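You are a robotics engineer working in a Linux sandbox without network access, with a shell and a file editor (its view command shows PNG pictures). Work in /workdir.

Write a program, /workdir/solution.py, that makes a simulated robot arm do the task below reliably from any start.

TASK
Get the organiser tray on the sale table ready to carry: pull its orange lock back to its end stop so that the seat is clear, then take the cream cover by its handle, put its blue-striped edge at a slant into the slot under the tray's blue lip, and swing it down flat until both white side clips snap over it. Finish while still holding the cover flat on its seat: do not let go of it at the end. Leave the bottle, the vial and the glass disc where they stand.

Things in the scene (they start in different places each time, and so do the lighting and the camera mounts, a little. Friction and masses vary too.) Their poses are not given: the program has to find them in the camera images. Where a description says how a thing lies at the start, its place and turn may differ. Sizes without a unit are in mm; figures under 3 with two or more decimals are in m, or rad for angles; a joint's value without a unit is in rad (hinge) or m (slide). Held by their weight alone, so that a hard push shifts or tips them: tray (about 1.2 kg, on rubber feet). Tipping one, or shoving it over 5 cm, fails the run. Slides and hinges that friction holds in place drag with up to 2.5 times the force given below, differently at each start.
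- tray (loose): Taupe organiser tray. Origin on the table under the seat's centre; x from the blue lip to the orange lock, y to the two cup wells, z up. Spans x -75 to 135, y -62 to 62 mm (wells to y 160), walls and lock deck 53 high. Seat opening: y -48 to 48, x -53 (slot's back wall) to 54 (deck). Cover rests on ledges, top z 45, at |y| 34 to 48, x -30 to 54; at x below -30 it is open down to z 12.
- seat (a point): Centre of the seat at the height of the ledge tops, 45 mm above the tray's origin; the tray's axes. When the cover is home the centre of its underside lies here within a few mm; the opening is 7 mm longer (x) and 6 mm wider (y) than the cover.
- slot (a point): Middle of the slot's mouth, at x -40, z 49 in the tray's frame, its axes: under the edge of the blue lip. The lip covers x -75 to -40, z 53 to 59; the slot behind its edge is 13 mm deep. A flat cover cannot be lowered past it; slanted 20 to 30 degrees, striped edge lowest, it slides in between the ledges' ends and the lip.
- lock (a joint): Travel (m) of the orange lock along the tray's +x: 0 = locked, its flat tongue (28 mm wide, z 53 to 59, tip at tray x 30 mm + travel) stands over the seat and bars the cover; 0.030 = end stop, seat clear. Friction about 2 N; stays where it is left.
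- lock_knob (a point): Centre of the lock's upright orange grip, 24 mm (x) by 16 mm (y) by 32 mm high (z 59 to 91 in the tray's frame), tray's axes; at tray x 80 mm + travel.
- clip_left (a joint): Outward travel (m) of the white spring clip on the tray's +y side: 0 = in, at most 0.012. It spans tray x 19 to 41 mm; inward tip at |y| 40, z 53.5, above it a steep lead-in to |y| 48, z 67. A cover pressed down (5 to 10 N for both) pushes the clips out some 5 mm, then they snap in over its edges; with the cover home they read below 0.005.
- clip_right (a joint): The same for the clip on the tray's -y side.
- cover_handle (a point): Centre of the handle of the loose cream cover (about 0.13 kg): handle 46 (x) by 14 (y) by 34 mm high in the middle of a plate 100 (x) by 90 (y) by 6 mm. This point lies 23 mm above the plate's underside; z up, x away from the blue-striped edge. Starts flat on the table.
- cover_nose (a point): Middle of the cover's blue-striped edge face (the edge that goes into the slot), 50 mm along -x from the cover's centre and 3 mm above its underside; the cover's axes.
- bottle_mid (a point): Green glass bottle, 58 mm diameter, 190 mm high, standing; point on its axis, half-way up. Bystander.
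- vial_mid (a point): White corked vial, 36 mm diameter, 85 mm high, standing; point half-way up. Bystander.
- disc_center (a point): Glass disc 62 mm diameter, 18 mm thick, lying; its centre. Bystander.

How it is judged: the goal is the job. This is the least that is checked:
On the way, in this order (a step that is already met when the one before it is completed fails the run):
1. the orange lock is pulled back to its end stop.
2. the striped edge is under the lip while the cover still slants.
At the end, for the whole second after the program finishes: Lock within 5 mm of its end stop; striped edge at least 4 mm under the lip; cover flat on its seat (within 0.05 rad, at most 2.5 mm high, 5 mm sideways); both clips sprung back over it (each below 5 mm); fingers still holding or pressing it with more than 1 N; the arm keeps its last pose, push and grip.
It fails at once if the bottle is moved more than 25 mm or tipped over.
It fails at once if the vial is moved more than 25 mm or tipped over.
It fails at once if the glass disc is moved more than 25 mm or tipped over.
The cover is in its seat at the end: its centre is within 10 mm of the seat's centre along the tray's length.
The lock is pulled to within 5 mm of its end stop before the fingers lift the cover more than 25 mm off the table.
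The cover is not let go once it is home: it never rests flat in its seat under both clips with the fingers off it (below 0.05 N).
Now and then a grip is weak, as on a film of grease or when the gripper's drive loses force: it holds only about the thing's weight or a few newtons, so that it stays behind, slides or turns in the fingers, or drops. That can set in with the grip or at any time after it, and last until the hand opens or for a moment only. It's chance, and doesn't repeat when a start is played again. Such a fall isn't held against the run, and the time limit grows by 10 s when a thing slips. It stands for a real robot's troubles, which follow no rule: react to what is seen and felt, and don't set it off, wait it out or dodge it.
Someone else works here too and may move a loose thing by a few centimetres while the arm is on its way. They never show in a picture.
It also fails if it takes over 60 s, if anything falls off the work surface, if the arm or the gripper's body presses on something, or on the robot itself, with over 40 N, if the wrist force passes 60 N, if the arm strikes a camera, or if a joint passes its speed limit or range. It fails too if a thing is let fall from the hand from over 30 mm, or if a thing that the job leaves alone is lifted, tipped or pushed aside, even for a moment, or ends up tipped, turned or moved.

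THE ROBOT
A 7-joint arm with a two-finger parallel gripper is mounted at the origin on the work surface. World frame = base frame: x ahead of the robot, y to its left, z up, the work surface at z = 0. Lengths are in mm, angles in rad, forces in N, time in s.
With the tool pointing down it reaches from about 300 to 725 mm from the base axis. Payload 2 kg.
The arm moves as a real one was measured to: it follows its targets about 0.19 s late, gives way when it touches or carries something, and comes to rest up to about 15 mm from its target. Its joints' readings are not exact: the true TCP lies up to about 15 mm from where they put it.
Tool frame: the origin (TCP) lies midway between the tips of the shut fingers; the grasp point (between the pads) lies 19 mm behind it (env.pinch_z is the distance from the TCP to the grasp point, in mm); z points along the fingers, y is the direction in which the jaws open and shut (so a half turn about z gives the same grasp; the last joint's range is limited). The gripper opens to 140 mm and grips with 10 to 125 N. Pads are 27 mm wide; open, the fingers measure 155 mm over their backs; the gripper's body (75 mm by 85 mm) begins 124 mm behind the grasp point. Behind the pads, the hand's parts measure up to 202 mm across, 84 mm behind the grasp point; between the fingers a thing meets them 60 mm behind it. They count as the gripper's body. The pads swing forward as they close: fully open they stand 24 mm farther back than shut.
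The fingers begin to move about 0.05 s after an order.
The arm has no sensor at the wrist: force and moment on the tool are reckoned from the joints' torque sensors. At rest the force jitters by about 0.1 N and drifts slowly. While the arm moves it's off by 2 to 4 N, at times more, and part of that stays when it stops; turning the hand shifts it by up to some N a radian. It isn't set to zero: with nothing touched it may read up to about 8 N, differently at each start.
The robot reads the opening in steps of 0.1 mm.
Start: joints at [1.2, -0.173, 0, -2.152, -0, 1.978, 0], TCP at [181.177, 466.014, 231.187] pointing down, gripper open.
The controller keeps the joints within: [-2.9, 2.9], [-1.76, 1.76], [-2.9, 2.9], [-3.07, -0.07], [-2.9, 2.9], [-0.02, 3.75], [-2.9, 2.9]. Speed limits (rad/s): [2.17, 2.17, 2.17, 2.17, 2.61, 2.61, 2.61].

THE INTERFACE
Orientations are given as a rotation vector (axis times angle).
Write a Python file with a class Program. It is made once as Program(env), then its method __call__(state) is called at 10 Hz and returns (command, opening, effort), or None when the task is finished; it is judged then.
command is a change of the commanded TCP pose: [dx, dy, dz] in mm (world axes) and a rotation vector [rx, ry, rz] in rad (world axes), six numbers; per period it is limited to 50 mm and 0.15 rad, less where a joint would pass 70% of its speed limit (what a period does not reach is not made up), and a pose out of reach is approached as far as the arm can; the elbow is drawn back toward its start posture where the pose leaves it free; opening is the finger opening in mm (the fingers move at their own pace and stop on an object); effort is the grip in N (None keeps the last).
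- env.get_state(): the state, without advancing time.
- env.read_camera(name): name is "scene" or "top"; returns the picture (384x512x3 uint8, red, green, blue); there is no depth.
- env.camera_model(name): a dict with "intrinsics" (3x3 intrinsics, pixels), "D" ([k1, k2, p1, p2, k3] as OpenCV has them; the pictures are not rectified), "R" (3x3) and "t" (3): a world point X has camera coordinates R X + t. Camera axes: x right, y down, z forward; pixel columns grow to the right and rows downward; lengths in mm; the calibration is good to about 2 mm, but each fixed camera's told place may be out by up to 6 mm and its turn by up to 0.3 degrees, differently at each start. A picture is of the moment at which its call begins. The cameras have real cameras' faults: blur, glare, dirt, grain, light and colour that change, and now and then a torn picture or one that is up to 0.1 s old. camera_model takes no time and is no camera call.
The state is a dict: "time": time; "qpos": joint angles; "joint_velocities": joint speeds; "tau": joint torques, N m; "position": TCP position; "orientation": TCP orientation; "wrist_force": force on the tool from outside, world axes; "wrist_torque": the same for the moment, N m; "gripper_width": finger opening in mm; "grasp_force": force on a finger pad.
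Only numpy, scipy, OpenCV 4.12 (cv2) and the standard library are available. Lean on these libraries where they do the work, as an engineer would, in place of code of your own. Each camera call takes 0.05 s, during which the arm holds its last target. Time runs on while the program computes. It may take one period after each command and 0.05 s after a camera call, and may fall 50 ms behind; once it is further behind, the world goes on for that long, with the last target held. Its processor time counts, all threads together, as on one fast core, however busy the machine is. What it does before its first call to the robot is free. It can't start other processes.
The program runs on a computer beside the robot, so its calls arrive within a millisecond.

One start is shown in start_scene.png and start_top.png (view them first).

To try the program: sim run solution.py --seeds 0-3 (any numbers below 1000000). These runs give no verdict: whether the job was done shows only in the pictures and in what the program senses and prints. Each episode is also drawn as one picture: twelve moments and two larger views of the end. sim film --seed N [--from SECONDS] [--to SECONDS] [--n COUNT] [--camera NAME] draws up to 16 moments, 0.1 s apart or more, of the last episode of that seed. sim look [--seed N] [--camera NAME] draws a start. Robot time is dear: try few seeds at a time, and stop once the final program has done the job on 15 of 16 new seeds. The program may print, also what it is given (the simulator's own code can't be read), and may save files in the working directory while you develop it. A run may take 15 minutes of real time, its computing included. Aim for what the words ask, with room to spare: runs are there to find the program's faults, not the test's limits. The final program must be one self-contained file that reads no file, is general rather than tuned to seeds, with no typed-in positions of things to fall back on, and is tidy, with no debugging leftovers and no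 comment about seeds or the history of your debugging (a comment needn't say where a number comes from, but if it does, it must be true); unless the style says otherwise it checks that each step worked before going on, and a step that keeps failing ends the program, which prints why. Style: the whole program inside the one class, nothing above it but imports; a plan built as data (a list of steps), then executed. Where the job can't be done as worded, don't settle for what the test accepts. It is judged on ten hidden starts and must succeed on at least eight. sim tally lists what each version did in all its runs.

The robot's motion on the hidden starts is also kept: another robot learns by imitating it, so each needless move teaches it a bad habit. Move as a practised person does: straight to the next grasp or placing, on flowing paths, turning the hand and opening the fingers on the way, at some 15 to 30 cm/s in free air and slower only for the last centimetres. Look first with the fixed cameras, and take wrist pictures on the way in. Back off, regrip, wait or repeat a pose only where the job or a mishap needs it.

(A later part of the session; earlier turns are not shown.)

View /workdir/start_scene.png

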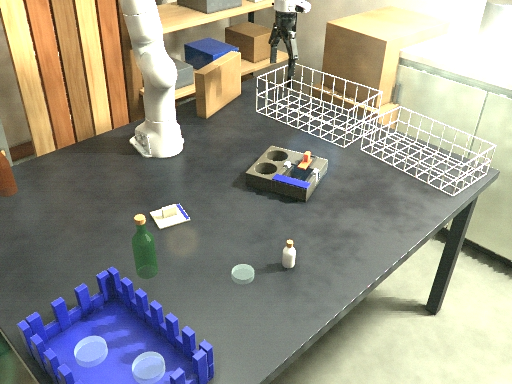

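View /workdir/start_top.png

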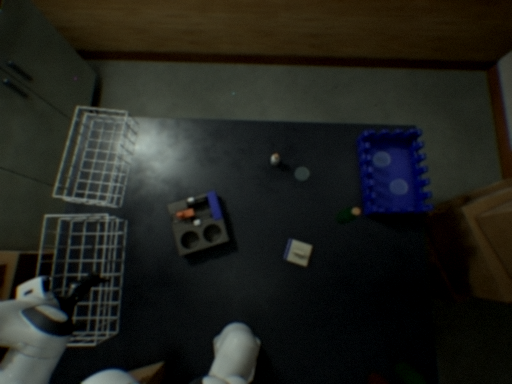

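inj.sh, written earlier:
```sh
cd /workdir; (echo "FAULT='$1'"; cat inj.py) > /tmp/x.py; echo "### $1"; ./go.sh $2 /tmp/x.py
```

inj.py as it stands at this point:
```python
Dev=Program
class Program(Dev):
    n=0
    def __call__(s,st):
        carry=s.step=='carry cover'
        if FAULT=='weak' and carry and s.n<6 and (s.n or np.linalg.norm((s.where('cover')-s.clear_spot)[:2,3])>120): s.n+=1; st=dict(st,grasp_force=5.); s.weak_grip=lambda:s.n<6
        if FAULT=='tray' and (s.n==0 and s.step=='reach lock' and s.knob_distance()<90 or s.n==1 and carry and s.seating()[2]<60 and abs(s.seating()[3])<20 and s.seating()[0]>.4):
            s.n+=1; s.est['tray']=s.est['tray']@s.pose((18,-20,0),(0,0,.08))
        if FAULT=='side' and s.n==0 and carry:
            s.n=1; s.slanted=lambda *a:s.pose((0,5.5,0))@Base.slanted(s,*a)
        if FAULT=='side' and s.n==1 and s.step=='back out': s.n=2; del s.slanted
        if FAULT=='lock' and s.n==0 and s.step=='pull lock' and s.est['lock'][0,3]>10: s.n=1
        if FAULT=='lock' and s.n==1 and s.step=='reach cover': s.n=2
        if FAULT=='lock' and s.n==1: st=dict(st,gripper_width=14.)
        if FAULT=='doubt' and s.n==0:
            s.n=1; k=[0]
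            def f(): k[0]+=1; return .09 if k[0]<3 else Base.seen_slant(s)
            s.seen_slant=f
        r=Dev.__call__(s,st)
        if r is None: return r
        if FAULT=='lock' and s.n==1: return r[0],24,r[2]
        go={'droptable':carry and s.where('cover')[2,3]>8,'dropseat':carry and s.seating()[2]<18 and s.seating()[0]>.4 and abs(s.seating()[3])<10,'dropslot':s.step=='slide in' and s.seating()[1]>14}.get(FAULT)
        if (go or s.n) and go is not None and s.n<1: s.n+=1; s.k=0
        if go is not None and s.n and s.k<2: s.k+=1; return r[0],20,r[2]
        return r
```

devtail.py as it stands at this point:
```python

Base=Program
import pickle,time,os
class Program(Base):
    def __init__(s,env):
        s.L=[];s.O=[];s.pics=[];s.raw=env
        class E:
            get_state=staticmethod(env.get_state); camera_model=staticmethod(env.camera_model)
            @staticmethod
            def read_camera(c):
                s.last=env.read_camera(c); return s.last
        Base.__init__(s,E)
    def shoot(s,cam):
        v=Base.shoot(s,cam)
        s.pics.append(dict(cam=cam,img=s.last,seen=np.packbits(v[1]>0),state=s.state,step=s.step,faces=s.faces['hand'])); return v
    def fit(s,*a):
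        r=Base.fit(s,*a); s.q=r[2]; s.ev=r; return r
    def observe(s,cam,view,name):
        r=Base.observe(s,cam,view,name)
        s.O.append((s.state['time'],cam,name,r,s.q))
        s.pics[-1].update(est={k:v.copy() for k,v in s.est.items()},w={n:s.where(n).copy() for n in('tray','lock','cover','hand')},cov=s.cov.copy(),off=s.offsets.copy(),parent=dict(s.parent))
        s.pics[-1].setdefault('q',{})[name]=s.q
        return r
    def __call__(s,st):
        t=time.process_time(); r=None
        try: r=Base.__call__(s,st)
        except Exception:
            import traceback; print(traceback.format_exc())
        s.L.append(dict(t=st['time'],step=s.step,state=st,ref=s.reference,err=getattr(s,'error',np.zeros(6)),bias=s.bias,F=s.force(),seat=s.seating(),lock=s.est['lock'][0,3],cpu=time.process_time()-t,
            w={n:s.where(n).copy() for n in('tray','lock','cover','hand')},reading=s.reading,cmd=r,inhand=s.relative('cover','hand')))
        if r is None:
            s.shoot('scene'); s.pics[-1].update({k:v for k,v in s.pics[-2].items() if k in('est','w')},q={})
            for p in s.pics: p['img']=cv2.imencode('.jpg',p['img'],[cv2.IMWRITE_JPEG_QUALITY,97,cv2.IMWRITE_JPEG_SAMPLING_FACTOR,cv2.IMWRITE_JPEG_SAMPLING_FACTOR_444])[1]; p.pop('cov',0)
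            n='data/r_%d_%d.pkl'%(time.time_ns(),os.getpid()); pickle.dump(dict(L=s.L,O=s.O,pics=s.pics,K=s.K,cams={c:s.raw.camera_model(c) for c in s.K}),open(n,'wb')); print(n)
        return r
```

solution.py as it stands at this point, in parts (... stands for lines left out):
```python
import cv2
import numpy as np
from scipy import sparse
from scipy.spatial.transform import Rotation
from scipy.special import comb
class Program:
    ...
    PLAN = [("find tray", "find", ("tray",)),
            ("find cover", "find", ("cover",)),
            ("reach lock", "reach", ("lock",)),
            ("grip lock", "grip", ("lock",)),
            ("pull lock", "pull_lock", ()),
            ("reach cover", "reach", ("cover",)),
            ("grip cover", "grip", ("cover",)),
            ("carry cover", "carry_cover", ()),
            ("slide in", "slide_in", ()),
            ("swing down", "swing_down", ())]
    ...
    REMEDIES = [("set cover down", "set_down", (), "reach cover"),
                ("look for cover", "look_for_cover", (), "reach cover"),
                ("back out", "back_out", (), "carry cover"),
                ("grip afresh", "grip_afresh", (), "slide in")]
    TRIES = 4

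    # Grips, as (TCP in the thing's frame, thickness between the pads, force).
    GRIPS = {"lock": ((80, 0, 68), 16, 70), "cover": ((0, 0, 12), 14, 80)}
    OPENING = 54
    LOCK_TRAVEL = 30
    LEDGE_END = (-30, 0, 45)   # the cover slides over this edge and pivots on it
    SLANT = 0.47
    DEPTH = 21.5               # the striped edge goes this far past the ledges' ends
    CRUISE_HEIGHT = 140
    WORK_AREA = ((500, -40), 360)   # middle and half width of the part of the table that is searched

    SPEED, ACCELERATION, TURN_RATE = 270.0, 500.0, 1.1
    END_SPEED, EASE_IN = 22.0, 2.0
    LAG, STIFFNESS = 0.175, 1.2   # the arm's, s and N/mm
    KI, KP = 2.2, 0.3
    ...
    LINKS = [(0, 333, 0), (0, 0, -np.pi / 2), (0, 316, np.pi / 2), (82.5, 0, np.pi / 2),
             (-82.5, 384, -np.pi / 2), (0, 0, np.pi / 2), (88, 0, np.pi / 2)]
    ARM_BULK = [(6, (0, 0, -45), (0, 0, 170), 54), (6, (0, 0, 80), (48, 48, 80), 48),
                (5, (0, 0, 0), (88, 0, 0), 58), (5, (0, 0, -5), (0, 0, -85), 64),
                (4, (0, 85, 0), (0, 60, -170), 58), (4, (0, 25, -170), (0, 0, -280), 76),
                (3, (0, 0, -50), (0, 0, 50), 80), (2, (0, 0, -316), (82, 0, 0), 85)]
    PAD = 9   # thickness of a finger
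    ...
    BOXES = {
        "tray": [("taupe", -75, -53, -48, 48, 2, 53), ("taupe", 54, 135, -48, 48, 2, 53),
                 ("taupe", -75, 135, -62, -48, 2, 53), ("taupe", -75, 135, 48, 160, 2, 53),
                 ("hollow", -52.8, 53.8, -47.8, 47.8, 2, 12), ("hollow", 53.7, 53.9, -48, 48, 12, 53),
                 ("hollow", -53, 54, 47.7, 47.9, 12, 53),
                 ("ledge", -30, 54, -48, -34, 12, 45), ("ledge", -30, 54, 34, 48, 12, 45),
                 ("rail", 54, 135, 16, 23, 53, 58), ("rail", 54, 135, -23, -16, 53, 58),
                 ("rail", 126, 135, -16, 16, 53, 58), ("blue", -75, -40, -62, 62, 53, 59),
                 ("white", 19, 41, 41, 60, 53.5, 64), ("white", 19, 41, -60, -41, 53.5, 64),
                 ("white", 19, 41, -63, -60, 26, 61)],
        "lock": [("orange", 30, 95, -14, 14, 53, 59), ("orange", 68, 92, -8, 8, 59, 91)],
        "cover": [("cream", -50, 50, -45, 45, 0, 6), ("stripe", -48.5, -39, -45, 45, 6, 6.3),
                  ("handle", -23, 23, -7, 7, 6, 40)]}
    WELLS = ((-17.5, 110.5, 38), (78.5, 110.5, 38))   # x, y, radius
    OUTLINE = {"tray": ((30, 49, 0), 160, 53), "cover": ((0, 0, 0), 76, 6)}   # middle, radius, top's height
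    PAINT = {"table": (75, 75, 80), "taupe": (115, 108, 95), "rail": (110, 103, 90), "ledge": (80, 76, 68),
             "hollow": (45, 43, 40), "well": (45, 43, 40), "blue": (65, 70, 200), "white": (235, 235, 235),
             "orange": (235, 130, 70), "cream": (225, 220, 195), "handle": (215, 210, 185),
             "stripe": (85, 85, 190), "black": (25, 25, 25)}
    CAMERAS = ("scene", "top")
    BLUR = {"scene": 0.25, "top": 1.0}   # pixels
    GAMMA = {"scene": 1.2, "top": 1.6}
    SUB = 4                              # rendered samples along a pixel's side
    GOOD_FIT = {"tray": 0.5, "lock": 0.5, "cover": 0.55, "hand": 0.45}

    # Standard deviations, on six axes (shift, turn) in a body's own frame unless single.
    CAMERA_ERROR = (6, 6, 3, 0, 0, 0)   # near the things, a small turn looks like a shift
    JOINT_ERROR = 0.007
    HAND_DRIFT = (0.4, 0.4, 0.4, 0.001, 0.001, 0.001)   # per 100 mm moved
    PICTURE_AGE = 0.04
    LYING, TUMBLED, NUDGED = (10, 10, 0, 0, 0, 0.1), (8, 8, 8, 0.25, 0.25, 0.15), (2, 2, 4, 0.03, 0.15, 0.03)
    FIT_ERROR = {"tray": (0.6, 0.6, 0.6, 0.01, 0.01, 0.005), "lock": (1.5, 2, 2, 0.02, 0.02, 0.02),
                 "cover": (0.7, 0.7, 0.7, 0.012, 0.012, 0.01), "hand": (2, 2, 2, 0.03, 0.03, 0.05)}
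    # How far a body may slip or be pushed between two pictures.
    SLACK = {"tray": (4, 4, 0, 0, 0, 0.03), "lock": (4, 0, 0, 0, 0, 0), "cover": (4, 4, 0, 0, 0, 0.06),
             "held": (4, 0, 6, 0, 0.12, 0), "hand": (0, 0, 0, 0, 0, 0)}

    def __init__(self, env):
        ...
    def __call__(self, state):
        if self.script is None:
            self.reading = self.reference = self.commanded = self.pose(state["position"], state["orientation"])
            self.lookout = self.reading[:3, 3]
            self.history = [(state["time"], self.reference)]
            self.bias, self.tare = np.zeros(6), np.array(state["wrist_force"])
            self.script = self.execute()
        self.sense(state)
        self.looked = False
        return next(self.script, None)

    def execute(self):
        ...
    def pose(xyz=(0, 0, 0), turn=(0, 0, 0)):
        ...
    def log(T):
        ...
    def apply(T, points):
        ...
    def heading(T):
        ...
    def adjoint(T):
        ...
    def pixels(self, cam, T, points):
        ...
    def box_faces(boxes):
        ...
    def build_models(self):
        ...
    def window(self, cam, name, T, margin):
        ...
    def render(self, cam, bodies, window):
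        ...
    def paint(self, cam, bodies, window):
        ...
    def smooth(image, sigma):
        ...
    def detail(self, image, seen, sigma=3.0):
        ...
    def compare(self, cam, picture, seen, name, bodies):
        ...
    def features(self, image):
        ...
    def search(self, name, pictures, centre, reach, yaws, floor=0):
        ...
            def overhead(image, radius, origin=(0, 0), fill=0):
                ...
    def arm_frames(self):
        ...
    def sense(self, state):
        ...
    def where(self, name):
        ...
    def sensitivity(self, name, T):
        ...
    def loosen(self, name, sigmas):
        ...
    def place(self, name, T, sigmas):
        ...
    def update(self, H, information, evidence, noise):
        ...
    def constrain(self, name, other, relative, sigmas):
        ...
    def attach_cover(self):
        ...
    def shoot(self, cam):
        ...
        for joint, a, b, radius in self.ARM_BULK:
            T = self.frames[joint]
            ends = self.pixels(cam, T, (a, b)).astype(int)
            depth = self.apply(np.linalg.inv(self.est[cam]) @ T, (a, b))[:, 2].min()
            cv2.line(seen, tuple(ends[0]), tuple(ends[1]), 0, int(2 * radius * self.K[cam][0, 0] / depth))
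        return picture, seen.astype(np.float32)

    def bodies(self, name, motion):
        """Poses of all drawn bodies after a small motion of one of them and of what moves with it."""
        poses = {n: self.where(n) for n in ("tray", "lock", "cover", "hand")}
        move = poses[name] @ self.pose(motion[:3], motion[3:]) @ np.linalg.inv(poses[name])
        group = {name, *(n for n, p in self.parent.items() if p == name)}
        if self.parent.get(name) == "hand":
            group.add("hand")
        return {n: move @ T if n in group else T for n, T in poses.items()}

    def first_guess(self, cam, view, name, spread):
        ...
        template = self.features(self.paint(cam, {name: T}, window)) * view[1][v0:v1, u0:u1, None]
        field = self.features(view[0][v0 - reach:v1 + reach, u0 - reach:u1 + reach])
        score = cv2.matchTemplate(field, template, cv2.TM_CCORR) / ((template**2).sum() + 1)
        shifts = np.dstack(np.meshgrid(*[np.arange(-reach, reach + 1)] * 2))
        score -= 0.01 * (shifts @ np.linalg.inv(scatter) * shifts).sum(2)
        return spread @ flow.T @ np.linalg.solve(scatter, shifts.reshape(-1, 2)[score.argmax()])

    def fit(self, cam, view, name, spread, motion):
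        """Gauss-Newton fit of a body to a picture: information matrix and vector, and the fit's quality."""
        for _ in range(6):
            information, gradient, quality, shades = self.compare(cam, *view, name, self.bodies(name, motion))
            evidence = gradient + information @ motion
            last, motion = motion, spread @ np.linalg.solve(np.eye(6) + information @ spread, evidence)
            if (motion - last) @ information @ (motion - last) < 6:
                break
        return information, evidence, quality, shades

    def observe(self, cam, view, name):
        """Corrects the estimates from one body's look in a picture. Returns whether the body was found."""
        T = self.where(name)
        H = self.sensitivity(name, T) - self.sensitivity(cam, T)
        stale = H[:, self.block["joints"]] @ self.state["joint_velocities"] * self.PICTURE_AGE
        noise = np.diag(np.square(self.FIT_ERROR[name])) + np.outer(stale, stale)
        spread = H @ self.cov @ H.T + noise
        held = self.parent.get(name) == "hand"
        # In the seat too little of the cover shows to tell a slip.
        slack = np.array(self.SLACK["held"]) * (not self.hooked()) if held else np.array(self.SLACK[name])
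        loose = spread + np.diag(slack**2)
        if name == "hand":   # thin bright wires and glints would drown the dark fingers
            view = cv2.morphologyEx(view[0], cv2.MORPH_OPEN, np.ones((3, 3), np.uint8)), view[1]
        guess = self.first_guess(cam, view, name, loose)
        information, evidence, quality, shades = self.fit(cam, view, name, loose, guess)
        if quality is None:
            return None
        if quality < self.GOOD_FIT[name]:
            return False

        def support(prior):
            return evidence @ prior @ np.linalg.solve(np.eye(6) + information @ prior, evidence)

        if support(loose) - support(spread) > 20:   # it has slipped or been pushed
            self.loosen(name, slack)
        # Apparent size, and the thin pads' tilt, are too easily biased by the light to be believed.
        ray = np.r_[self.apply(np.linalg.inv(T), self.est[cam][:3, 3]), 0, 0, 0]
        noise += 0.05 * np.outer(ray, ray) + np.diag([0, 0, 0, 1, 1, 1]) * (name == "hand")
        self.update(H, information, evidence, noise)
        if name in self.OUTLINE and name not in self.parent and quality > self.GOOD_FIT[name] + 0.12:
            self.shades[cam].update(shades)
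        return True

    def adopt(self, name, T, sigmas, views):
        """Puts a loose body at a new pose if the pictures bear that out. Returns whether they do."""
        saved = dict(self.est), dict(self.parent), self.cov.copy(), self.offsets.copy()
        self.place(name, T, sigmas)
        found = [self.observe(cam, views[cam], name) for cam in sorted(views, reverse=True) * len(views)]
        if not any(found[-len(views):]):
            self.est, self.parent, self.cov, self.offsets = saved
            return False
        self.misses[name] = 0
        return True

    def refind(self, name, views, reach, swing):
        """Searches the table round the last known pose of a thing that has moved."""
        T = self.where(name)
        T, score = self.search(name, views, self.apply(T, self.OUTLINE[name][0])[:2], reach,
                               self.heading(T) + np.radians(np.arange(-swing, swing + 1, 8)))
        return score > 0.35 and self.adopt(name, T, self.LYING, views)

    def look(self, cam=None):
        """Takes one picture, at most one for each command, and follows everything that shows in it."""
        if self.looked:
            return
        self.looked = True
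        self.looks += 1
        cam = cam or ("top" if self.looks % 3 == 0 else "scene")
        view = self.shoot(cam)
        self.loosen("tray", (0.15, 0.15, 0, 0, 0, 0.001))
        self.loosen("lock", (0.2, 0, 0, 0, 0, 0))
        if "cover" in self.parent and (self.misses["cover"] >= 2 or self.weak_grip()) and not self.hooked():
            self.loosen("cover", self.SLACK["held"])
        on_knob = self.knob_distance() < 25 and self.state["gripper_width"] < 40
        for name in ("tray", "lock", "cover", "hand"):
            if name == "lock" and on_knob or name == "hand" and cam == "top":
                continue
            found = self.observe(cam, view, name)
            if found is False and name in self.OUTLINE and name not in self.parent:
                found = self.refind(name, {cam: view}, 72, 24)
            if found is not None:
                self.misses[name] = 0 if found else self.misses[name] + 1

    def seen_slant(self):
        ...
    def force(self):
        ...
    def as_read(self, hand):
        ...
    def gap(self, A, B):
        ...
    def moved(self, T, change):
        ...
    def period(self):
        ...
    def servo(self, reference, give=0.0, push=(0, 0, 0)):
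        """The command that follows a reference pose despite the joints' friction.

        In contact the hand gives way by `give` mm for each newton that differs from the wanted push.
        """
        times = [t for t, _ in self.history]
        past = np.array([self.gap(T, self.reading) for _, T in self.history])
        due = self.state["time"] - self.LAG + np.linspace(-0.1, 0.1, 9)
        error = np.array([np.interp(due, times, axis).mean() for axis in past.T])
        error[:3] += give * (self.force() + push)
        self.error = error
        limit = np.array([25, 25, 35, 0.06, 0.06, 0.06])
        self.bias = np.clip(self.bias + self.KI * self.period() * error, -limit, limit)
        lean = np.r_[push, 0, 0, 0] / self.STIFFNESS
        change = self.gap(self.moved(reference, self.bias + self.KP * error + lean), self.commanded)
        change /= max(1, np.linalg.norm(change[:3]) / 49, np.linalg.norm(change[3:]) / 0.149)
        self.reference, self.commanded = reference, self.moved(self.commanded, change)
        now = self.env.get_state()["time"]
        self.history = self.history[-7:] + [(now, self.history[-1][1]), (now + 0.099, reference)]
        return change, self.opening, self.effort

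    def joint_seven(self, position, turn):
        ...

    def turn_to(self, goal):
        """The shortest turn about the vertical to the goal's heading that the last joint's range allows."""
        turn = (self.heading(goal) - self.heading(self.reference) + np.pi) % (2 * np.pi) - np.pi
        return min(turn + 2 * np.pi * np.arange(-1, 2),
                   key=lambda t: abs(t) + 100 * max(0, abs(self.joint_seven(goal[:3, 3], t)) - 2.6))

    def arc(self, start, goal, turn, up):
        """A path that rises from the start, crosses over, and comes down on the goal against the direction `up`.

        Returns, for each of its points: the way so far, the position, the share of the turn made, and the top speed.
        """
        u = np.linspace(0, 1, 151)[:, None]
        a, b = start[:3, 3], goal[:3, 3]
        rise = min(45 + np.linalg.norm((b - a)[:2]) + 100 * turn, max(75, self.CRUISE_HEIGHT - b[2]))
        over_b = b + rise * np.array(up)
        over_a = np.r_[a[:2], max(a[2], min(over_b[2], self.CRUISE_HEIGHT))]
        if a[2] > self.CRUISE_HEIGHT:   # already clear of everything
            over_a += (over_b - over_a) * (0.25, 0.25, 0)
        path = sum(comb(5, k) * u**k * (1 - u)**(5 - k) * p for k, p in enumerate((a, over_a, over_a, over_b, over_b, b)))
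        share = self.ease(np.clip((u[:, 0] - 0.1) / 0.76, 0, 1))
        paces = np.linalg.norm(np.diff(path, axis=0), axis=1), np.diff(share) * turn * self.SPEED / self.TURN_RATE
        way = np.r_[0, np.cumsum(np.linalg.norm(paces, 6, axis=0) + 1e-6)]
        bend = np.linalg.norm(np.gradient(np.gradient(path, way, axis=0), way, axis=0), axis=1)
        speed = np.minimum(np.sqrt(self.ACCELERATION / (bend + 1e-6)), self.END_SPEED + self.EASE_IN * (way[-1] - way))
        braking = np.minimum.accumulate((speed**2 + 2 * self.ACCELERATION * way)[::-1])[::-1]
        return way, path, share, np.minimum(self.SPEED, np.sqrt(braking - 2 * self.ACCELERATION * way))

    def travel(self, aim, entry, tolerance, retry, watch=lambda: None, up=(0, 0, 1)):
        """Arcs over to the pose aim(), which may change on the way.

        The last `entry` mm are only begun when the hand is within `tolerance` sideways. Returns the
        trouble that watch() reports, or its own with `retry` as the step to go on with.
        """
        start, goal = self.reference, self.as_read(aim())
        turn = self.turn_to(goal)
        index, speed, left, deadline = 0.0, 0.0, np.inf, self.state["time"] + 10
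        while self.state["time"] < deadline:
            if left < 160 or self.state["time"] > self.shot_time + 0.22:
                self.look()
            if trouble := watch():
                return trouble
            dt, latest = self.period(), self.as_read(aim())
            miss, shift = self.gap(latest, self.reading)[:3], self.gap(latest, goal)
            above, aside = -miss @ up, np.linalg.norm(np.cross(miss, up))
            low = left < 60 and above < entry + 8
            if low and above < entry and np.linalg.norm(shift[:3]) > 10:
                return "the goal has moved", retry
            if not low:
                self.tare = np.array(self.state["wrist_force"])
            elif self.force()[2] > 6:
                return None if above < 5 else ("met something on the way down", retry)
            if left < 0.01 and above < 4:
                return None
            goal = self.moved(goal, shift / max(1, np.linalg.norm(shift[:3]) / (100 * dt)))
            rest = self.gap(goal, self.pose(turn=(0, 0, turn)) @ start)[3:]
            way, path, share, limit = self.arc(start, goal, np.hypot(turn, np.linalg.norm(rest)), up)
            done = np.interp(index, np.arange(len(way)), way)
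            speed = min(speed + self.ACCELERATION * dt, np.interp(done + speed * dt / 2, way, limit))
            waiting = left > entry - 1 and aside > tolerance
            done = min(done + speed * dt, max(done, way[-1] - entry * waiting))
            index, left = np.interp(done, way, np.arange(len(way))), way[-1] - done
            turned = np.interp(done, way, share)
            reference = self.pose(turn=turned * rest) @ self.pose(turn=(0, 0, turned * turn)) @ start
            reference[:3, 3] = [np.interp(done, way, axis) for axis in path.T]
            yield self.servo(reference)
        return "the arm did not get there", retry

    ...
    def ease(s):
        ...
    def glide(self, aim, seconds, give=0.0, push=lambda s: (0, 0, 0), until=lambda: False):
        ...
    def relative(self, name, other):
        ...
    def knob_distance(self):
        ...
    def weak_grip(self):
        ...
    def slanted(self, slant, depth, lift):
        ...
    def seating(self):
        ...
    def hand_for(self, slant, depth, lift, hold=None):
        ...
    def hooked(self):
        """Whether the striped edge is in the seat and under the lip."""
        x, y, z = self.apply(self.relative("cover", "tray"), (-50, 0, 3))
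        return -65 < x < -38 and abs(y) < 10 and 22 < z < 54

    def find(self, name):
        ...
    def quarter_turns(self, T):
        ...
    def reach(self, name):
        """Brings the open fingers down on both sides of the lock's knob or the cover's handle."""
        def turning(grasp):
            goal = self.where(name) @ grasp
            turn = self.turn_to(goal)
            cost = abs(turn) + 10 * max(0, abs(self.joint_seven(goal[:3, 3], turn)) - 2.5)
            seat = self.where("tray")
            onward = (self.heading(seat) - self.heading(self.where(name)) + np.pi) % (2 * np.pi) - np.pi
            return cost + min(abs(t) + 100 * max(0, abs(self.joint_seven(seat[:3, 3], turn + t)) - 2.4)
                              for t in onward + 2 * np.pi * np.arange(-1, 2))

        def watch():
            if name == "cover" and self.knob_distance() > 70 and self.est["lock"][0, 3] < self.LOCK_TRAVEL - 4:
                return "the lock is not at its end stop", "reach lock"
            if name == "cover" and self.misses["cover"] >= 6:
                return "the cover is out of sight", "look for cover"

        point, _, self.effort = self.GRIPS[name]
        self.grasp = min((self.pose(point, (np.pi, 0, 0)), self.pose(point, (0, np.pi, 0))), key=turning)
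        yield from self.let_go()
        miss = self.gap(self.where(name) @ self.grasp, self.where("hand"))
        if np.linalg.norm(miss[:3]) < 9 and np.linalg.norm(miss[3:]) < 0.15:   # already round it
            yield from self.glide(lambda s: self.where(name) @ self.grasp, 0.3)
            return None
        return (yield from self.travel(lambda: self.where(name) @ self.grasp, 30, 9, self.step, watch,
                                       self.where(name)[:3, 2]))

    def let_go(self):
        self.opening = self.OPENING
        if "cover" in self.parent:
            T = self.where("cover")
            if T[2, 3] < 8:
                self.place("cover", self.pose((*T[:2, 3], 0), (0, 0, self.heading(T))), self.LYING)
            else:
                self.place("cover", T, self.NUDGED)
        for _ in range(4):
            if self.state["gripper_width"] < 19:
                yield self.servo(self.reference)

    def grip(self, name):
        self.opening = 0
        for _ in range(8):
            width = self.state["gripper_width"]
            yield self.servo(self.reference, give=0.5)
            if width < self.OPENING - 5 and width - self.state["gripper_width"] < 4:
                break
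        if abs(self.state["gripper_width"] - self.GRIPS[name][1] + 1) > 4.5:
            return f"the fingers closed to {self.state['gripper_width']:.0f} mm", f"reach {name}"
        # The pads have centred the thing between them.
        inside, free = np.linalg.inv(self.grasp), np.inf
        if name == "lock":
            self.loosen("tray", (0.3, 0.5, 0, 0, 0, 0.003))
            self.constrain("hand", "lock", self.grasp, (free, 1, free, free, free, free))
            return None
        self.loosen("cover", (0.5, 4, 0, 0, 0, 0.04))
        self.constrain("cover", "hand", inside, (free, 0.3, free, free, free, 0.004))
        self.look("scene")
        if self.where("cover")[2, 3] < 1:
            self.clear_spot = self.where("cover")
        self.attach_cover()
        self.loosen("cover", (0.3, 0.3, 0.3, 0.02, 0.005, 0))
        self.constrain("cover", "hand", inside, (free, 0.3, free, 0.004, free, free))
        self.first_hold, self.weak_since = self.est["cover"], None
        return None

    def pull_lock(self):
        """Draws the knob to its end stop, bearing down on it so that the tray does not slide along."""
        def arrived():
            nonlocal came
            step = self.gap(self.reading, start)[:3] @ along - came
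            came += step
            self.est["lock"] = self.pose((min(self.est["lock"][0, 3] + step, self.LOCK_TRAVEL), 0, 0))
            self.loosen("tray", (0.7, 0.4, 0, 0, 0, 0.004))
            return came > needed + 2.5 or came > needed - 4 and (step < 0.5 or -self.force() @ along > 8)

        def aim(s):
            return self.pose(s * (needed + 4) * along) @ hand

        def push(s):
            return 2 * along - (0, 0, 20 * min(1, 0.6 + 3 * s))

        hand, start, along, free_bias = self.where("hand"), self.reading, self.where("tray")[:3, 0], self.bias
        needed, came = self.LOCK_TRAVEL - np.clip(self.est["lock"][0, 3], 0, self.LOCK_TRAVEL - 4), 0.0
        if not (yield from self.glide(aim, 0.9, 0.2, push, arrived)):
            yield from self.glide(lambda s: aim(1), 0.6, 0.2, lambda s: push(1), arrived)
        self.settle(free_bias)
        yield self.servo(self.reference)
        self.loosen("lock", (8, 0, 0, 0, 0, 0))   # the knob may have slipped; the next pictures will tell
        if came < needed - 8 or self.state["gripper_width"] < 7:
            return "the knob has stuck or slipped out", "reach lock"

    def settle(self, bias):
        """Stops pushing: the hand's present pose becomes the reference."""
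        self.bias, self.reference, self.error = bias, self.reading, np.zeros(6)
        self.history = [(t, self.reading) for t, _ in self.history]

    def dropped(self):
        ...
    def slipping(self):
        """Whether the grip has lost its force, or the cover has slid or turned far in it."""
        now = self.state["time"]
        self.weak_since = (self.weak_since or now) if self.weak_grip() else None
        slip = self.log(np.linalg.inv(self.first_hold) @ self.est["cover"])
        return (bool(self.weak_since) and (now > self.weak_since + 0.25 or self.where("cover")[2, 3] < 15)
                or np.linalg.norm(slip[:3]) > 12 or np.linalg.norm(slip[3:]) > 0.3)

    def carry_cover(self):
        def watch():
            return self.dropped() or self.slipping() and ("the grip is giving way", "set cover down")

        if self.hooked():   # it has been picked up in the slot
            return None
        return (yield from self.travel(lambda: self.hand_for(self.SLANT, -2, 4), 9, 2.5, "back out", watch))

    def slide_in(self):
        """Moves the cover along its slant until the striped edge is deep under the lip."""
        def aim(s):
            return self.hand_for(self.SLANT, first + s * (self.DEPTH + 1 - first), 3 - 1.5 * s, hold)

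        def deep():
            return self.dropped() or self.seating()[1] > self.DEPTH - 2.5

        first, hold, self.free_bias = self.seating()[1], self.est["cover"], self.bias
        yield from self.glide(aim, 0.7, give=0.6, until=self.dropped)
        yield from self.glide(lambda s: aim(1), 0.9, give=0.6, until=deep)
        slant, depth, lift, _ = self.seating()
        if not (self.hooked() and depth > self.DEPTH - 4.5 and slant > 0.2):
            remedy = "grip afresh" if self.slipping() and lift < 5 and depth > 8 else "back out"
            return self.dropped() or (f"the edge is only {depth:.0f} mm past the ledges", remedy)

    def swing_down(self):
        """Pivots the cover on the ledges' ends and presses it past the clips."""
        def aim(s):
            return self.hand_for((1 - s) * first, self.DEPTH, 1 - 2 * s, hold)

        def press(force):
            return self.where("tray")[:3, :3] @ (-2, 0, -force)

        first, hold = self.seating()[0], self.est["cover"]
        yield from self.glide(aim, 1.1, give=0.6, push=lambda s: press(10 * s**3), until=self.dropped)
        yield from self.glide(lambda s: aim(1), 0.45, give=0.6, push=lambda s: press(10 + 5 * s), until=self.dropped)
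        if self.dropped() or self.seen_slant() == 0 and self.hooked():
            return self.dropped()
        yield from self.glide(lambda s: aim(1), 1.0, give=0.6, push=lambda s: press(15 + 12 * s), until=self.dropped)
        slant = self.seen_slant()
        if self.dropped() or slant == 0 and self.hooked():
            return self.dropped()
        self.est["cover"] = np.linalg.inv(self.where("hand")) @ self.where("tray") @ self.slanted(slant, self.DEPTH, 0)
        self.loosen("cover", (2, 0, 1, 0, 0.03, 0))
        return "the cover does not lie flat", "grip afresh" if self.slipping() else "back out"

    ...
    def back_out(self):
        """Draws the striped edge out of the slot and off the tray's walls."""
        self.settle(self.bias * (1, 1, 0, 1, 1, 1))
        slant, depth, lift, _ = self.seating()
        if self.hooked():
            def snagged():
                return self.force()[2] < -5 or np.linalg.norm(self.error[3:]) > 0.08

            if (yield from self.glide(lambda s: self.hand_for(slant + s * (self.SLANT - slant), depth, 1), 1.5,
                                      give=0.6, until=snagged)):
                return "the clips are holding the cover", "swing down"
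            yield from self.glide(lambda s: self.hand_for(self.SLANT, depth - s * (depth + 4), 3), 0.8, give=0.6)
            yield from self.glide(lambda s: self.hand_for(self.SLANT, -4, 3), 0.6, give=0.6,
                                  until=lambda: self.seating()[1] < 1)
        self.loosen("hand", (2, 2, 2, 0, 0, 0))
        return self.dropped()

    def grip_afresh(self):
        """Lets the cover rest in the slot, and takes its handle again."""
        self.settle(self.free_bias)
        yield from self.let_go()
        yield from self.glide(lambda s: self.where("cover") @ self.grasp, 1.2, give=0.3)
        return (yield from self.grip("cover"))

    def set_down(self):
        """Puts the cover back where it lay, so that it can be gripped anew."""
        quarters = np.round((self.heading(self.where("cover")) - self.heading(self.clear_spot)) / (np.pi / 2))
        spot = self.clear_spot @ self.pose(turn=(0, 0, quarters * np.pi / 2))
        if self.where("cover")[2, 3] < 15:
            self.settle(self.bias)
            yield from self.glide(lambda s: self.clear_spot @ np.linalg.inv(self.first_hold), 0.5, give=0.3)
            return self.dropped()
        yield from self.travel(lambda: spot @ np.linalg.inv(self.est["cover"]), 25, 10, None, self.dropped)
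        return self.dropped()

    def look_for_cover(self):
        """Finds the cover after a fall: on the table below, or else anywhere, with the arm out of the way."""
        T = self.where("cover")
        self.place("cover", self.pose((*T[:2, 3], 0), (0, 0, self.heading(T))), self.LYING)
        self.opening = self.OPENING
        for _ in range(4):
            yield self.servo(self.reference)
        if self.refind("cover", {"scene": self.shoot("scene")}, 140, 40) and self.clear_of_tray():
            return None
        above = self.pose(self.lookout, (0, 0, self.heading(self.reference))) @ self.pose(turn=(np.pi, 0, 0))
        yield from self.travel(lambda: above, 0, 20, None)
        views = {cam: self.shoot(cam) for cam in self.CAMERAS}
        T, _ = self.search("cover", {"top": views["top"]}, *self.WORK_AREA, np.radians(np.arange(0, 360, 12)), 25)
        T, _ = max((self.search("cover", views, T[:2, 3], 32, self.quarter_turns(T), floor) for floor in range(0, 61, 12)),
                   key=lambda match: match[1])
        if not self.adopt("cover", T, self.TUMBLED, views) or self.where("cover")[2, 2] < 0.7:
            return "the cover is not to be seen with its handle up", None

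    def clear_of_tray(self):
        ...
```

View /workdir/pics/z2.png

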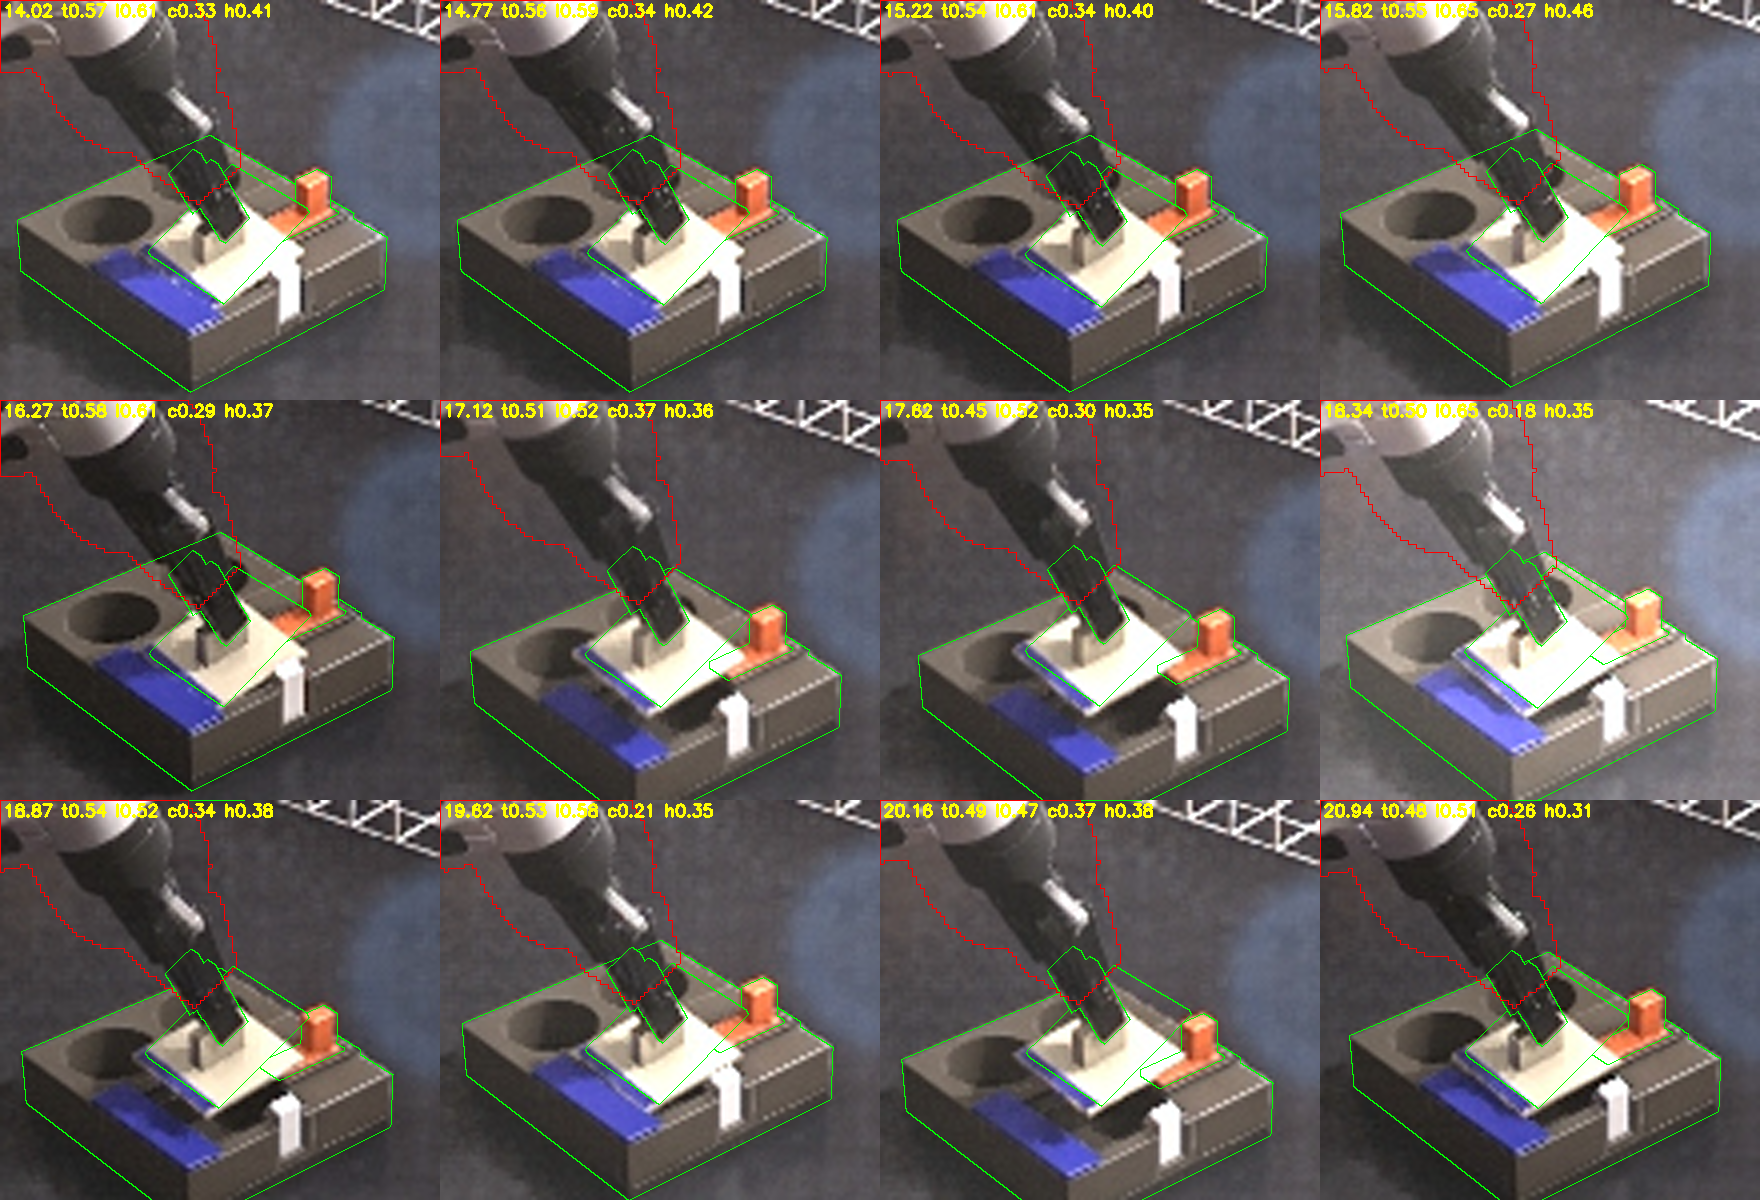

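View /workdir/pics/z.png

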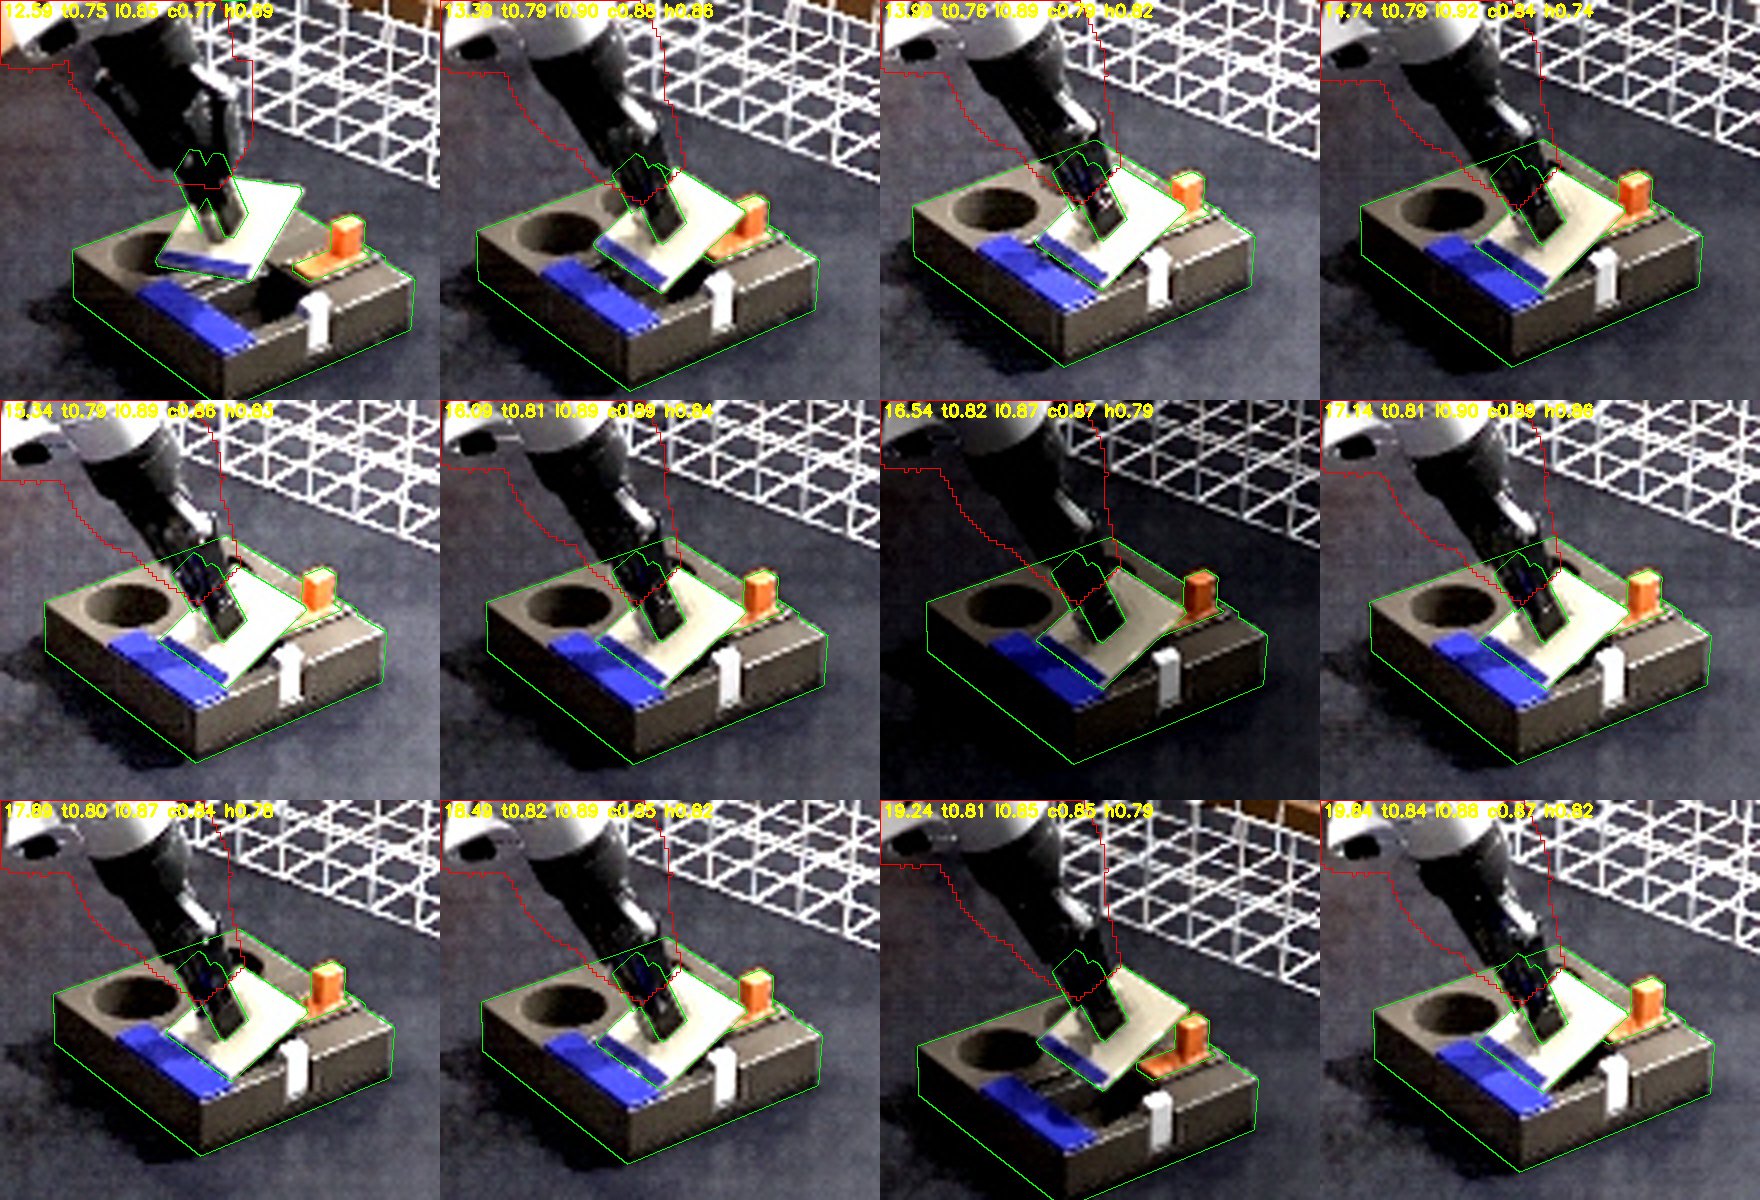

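```bash
cd /workdir; python3 - <<'E'
s=open('solution.py').read()
def rep(a,b,n=1):
    global s
    assert s.count(a)>=1,a
    s=s.replace(a,b)
def cut(a,b,new):
    global s
    i=s.index(a); j=s.index(b,i) if b else len(s); s=s[:i]+new+s[j:]
rep('''        if "cover" in self.parent and (self.misses["cover"] >= 2 or self.weak_grip()) and not self.hooked():
''','''        carried = "cover" in self.parent and not self.hooked()
        if carried and self.weak_grip():
''')
rep('''                found = self.refind(name, {cam: view}, 72, 24)
''','''                found = self.refind(name, {cam: view}, 72, 24)
            elif found is False and name == "cover" and carried and cam == "scene":
                found = self.refind_in_hand(view)
''')
rep('''    def look(self''','''    def refind_in_hand(self, view):
        """Tries the ways in which the cover may have turned and slid between the pads."""
        hold, spread, tries = self.est["cover"], np.diag(np.square(self.SLID)), []
        for turn in np.linspace(-0.6, 0.6, 7):
            self.est["cover"] = hold @ self.pose((0, 0, 24), (0, turn, 0)) @ self.pose((0, 0, -30))
            guess = self.first_guess("scene", view, "cover", spread)
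            self.est["cover"] = self.est["cover"] @ self.pose(guess[:3], guess[3:])
            *_, quality, _, motion = self.fit("scene", view, "cover", spread, np.zeros(6), alone=True)
            tries.append((quality or 0, self.est["cover"] @ self.pose(motion[:3], motion[3:])))
        quality, T = max(tries, key=lambda t: t[0])
        if quality < self.GOOD_FIT["cover"] + 0.1:
            self.est["cover"] = hold
            return False
        self.est["cover"] = T
        self.loosen("cover", self.SLACK["held"])
        return self.observe("scene", view, "cover")

    def look(self''')
rep('''def bodies(self, name, motion):
        """Poses of all drawn bodies after a small motion of one of them and of what moves with it."""''','''def bodies(self, name, motion, alone=False):
        """Poses of all drawn bodies after a small motion of one of them, alone or with what is joined to it."""''')
rep('''        if self.parent.get(name) == "hand":
            group.add''','''        if self.parent.get(name) == "hand" and not alone:
            group.add''')
rep('''def fit(self, cam, view, name, spread, motion):
        """Gauss-Newton fit of a body to a picture: information matrix and vector, and the fit's quality."""''','''def fit(self, cam, view, name, spread, motion, alone=False):
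        """Gauss-Newton fit of a body to a picture: information matrix and vector, quality, shades and motion."""''')
rep("self.bodies(name, motion))","self.bodies(name, motion, alone))")
rep("return information, evidence, quality, shades","return information, evidence, quality, shades, motion")
rep("information, evidence, quality, shades = self.fit","information, evidence, quality, shades, _ = self.fit")
rep("    FIT_ERROR =","    SLID = (7, 0, 10, 0, 0.15, 0)\n    FIT_ERROR =")
# gate
rep("def arc(self, start, goal, turn, up):","def arc(self, start, goal, turn, up, entry):")
rep("rise = min(45 + np","rise = min(entry + 12 + np")
rep("np.linalg.norm(rest)), up)","np.linalg.norm(rest)), up, entry)")
rep('''watch=lambda: None, up=(0, 0, 1)):''','''watch=lambda: None, up=(0, 0, 1), lead=(0, 0, 0)):''')
rep('''The last `entry` mm are only begun when the hand is within `tolerance` sideways. Returns the
        trouble that watch() reports, or its own with `retry` as the step to go on with.''','''The last `entry` mm are only begun when the point `lead` of the hand's frame is, and looks like
        staying, within `tolerance` (along, across the jaws) of its line. Returns the trouble that
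        watch() reports, or its own with `retry` as the step to go on with.''')
rep("        while self.state[\"time\"] < deadline:\n","        aside = np.zeros(2)\n        while self.state[\"time\"] < deadline:\n")
cut("            miss, shift = self.gap(latest, self.reading)[:3]","            low =",'''            miss, shift = self.apply(latest, lead) - self.apply(self.reading, lead), self.gap(latest, goal)
            above, across = -miss @ up, latest[:3, 1]
            before, aside = aside, np.array([np.cross(across, up), across]) @ miss / tolerance
''')
rep("waiting = left > entry - 1 and aside > tolerance","waiting = left > entry - 4 and np.abs([aside, 2 * aside - before]).max() > 1")
rep("self.grasp, 30, 9, self.step","self.grasp, 30, (9, 9), self.step")
rep('''self.hand_for(self.SLANT, -2, 4), 9, 2.5, "back out", watch))''','''self.hand_for(self.SLANT, -2, 4), 10, (4.5, 2.5), "back out", watch,
                                       lead=self.apply(self.est["cover"], self.NOSE)))''')
rep('''self.relative("cover", "tray"), (-50, 0, 3))''','''self.relative("cover", "tray"), self.NOSE)''')
rep("    SLANT = 0.47\n","    NOSE = (-50, 0, 3)         # the striped edge, in the cover's frame\n    SLANT = 0.47\n")
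rep("above, 0, 20, None)","above, 0, (20, 20), None)")
# settle
rep("        self.error = error\n","        self.error = error\n        if not give and np.linalg.norm(self.force()) < 2.5:\n            self.free_bias = self.bias\n")
rep("def settle(self, bias):","def settle(self):"); rep("self.error = bias, self.reading","self.error = self.free_bias, self.reading")
for a in("free_bias","self.bias * (1, 1, 0, 1, 1, 1)","self.free_bias","self.bias"): rep(f"self.settle({a})","self.settle()")
rep('''hand, start, along, free_bias = self.where("hand"), self.reading, self.where("tray")[:3, 0], self.bias''','''hand, start, along = self.where("hand"), self.reading, self.where("tray")[:3, 0]''')
rep("or np.linalg.norm(slip[:3]) > 12 or np.linalg.norm(slip[3:]) > 0.3)","or np.linalg.norm(slip[:3]) > 12 or np.linalg.norm(slip[3:]) > 0.3 or self.misses[\"cover\"] > 5)")
cut("        def deep():","    def swing_down(",'''        def stopped():
            return self.dropped() or np.linalg.norm(self.force()) > 8

        first, hold = self.seating()[1], self.est["cover"]
        if not (yield from self.glide(aim, 0.7, give=0.6, until=stopped)):
            yield from self.glide(lambda s: aim(1), 0.9, give=0.6,
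                                  until=lambda: stopped() or self.seating()[1] > self.DEPTH - 2.5)
        slant, depth, _, _ = self.seating()
        if not (self.hooked() and depth > self.DEPTH - 4.5 and slant > 0.2):
            remedy = "grip afresh" if self.slipping() and self.hooked() else "back out"
            return self.dropped() or (f"the edge is only {depth:.0f} mm past the ledges", remedy)

''')
rep("return -65 < x < -38 and","return -65 < x < -40 and")
rep("self.force()[2] < -5 or np.linalg.norm(self.error[3:]) > 0.08","self.force()[2] < -4 or np.linalg.norm(self.error[3:]) > 0.06")
cut("        if self.where(\"cover\")[2, 3] < 15:\n            self.settle()","    def look_for_cover",'''        if self.where("cover")[2, 3] < 15 and np.linalg.norm(self.gap(self.where("cover"), spot)[:2]) < 15:
            self.settle()
            yield from self.glide(lambda s: spot @ np.linalg.inv(self.first_hold), 0.4, give=0.3)
        else:
            trouble = yield from self.travel(lambda: spot @ np.linalg.inv(self.est["cover"]), 45, (12, 12), "reach cover",
                                             self.dropped)
            if self.dropped() or trouble and self.where("cover")[2, 3] > 45:
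                return self.dropped() or (trouble[0], self.step)
        self.place("cover", spot, self.LYING)
        self.misses["cover"] = 0
        return None

''')
cut("        if \"cover\" in self.parent:\n            T = self.where","        for _ in range(4):\n            if self.state",'''        if "cover" in self.parent:
            self.place("cover", self.where("cover"), self.NUDGED)
''')
rep('''        self.place(name, T, sigmas)
        found''','''        self.place(name, T, sigmas)
        found''')
rep('''        self.first_hold, self.weak_since = self.est["cover"], None''','''        self.first_hold, self.weak_since, self.misses["cover"] = self.est["cover"], None, 0''')
rep('''        if self.where("cover")[2, 3] < 1:
            self.clear_spot = self.where("cover")
''','''        if self.where("cover")[2, 3] < 1:
            self.clear_spot = self.where("cover")
''')
rep('''self.bias, self.tare = np.zeros(6), np''','''self.bias = self.free_bias = np.zeros(6)
            self.tare = np''')
open('solution.py','w').write(s)

t=open('inj.py').read()
t=t.replace("s.weak_grip=lambda:s.n<6","s.weak_grip=lambda:s.step=='carry cover' and s.n<4 or s.step=='set cover down' and not s.__dict__.update(n=9) and False")
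a=t.index("        if FAULT=='lock' and s.n==0");b=t.index("        if FAULT=='doubt'")
t=t[:a]+'''        if FAULT=='lock' and s.n==0: s.n=1; s.LOCK_TRAVEL=17
        if FAULT=='lock' and s.n==1 and s.step=='reach cover': s.n=2; s.LOCK_TRAVEL=30; s.est['lock']=s.pose((30,0,0))
        if FAULT=='side' and s.n==0 and 0: pass
        if s.n==0 and carry:
            a=s.seating()
            if FAULT=='fallseat' and a[2]<24 and a[0]>.4 and abs(a[3])<10 or FAULT=='falltable' and s.where('cover')[2,3]>3: s.n=1; s.dropped=lambda:(s.__dict__.pop('dropped'),('injected fall','look for cover'))[1]
'''+t[b:]
t=t.replace("        if FAULT=='lock' and s.n==1: return r[0],24,r[2]\n","").replace("(0,5.5,0)","(0,7,0)")
open('inj.py','w').write(t)
E
sed -i 's/def fit(s,\*a):/def fit(s,*a,**k):/; s/Base.fit(s,\*a)/Base.fit(s,*a,**k)/' devtail.py
bash inj.sh dropseat 16; bash inj.sh fallseat 18; bash inj.sh lock 19; bash inj.sh side 20; bash inj.sh falltable 21
```

```text
### dropseat
seed 16: ran (33.45 s, 3.65 s of it while the program computed)
  peaks : {'wrist_N': 32.12, 'joint_speed': 0.48}; upsets: ['cover was moved 20 mm at 7.3 s']
    13.1 s, carry cover: the grip is giving way
    13.8 s, set cover down: the cover has slipped out
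    22.1 s, reach cover: met something on the way down
    22.8 s, reach cover: the cover is out of sight
    30.6 s, reach cover: met something on the way down
    31.8 s, reach cover: met something on the way down
    Stopped: 'reach cover' cannot be completed.
seed 16 drawn, picture: /workdir/pics/film_51_16.png
1 run

### fallseat
seed 18: ran (58.51 s, 1.31 s of it while the program computed)
  peaks : {'wrist_N': 56.64, 'joint_speed': 0.43}; upsets: ['cover was moved 35 mm at 7.6 s']
    12.7 s, carry cover: injected fall
    26.7 s, reach cover: the arm did not get there
    36.7 s, reach cover: the arm did not get there
    46.7 s, reach cover: the arm did not get there
    56.7 s, reach cover: the arm did not get there
    Stopped: 'reach cover' cannot be completed.
seed 18 drawn, picture: /workdir/pics/film_52_18.png
1 run

### lock
seed 19: ran (21.07 s, 0.68 s of it while the program computed)
  peaks : {'wrist_N': 16.34, 'joint_speed': 0.52}
    6.5 s, reach cover: the lock is not at its end stop
    Done after 19.6 s: the cover is home and held.
seed 19 drawn, picture: /workdir/pics/film_53_19.png
1 run

### side
seed 20: ran (19.2 s, 0.65 s of it while the program computed)
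  peaks : {'wrist_N': 17.28, 'joint_speed': 0.55}; upsets: ['cover was moved 26 mm at 7.1 s']
    Done after 17.8 s: the cover is home and held.
seed 20 drawn, picture: /workdir/pics/film_54_20.png
1 run

### falltable
seed 21: ran (21.22 s, 0.62 s of it while the program computed)
  peaks : {'wrist_N': 14.16, 'joint_speed': 0.52}
    10.8 s, carry cover: injected fall
    Done after 19.8 s: the cover is home and held.
seed 21 drawn, picture: /workdir/pics/film_55_21.png
1 run
```

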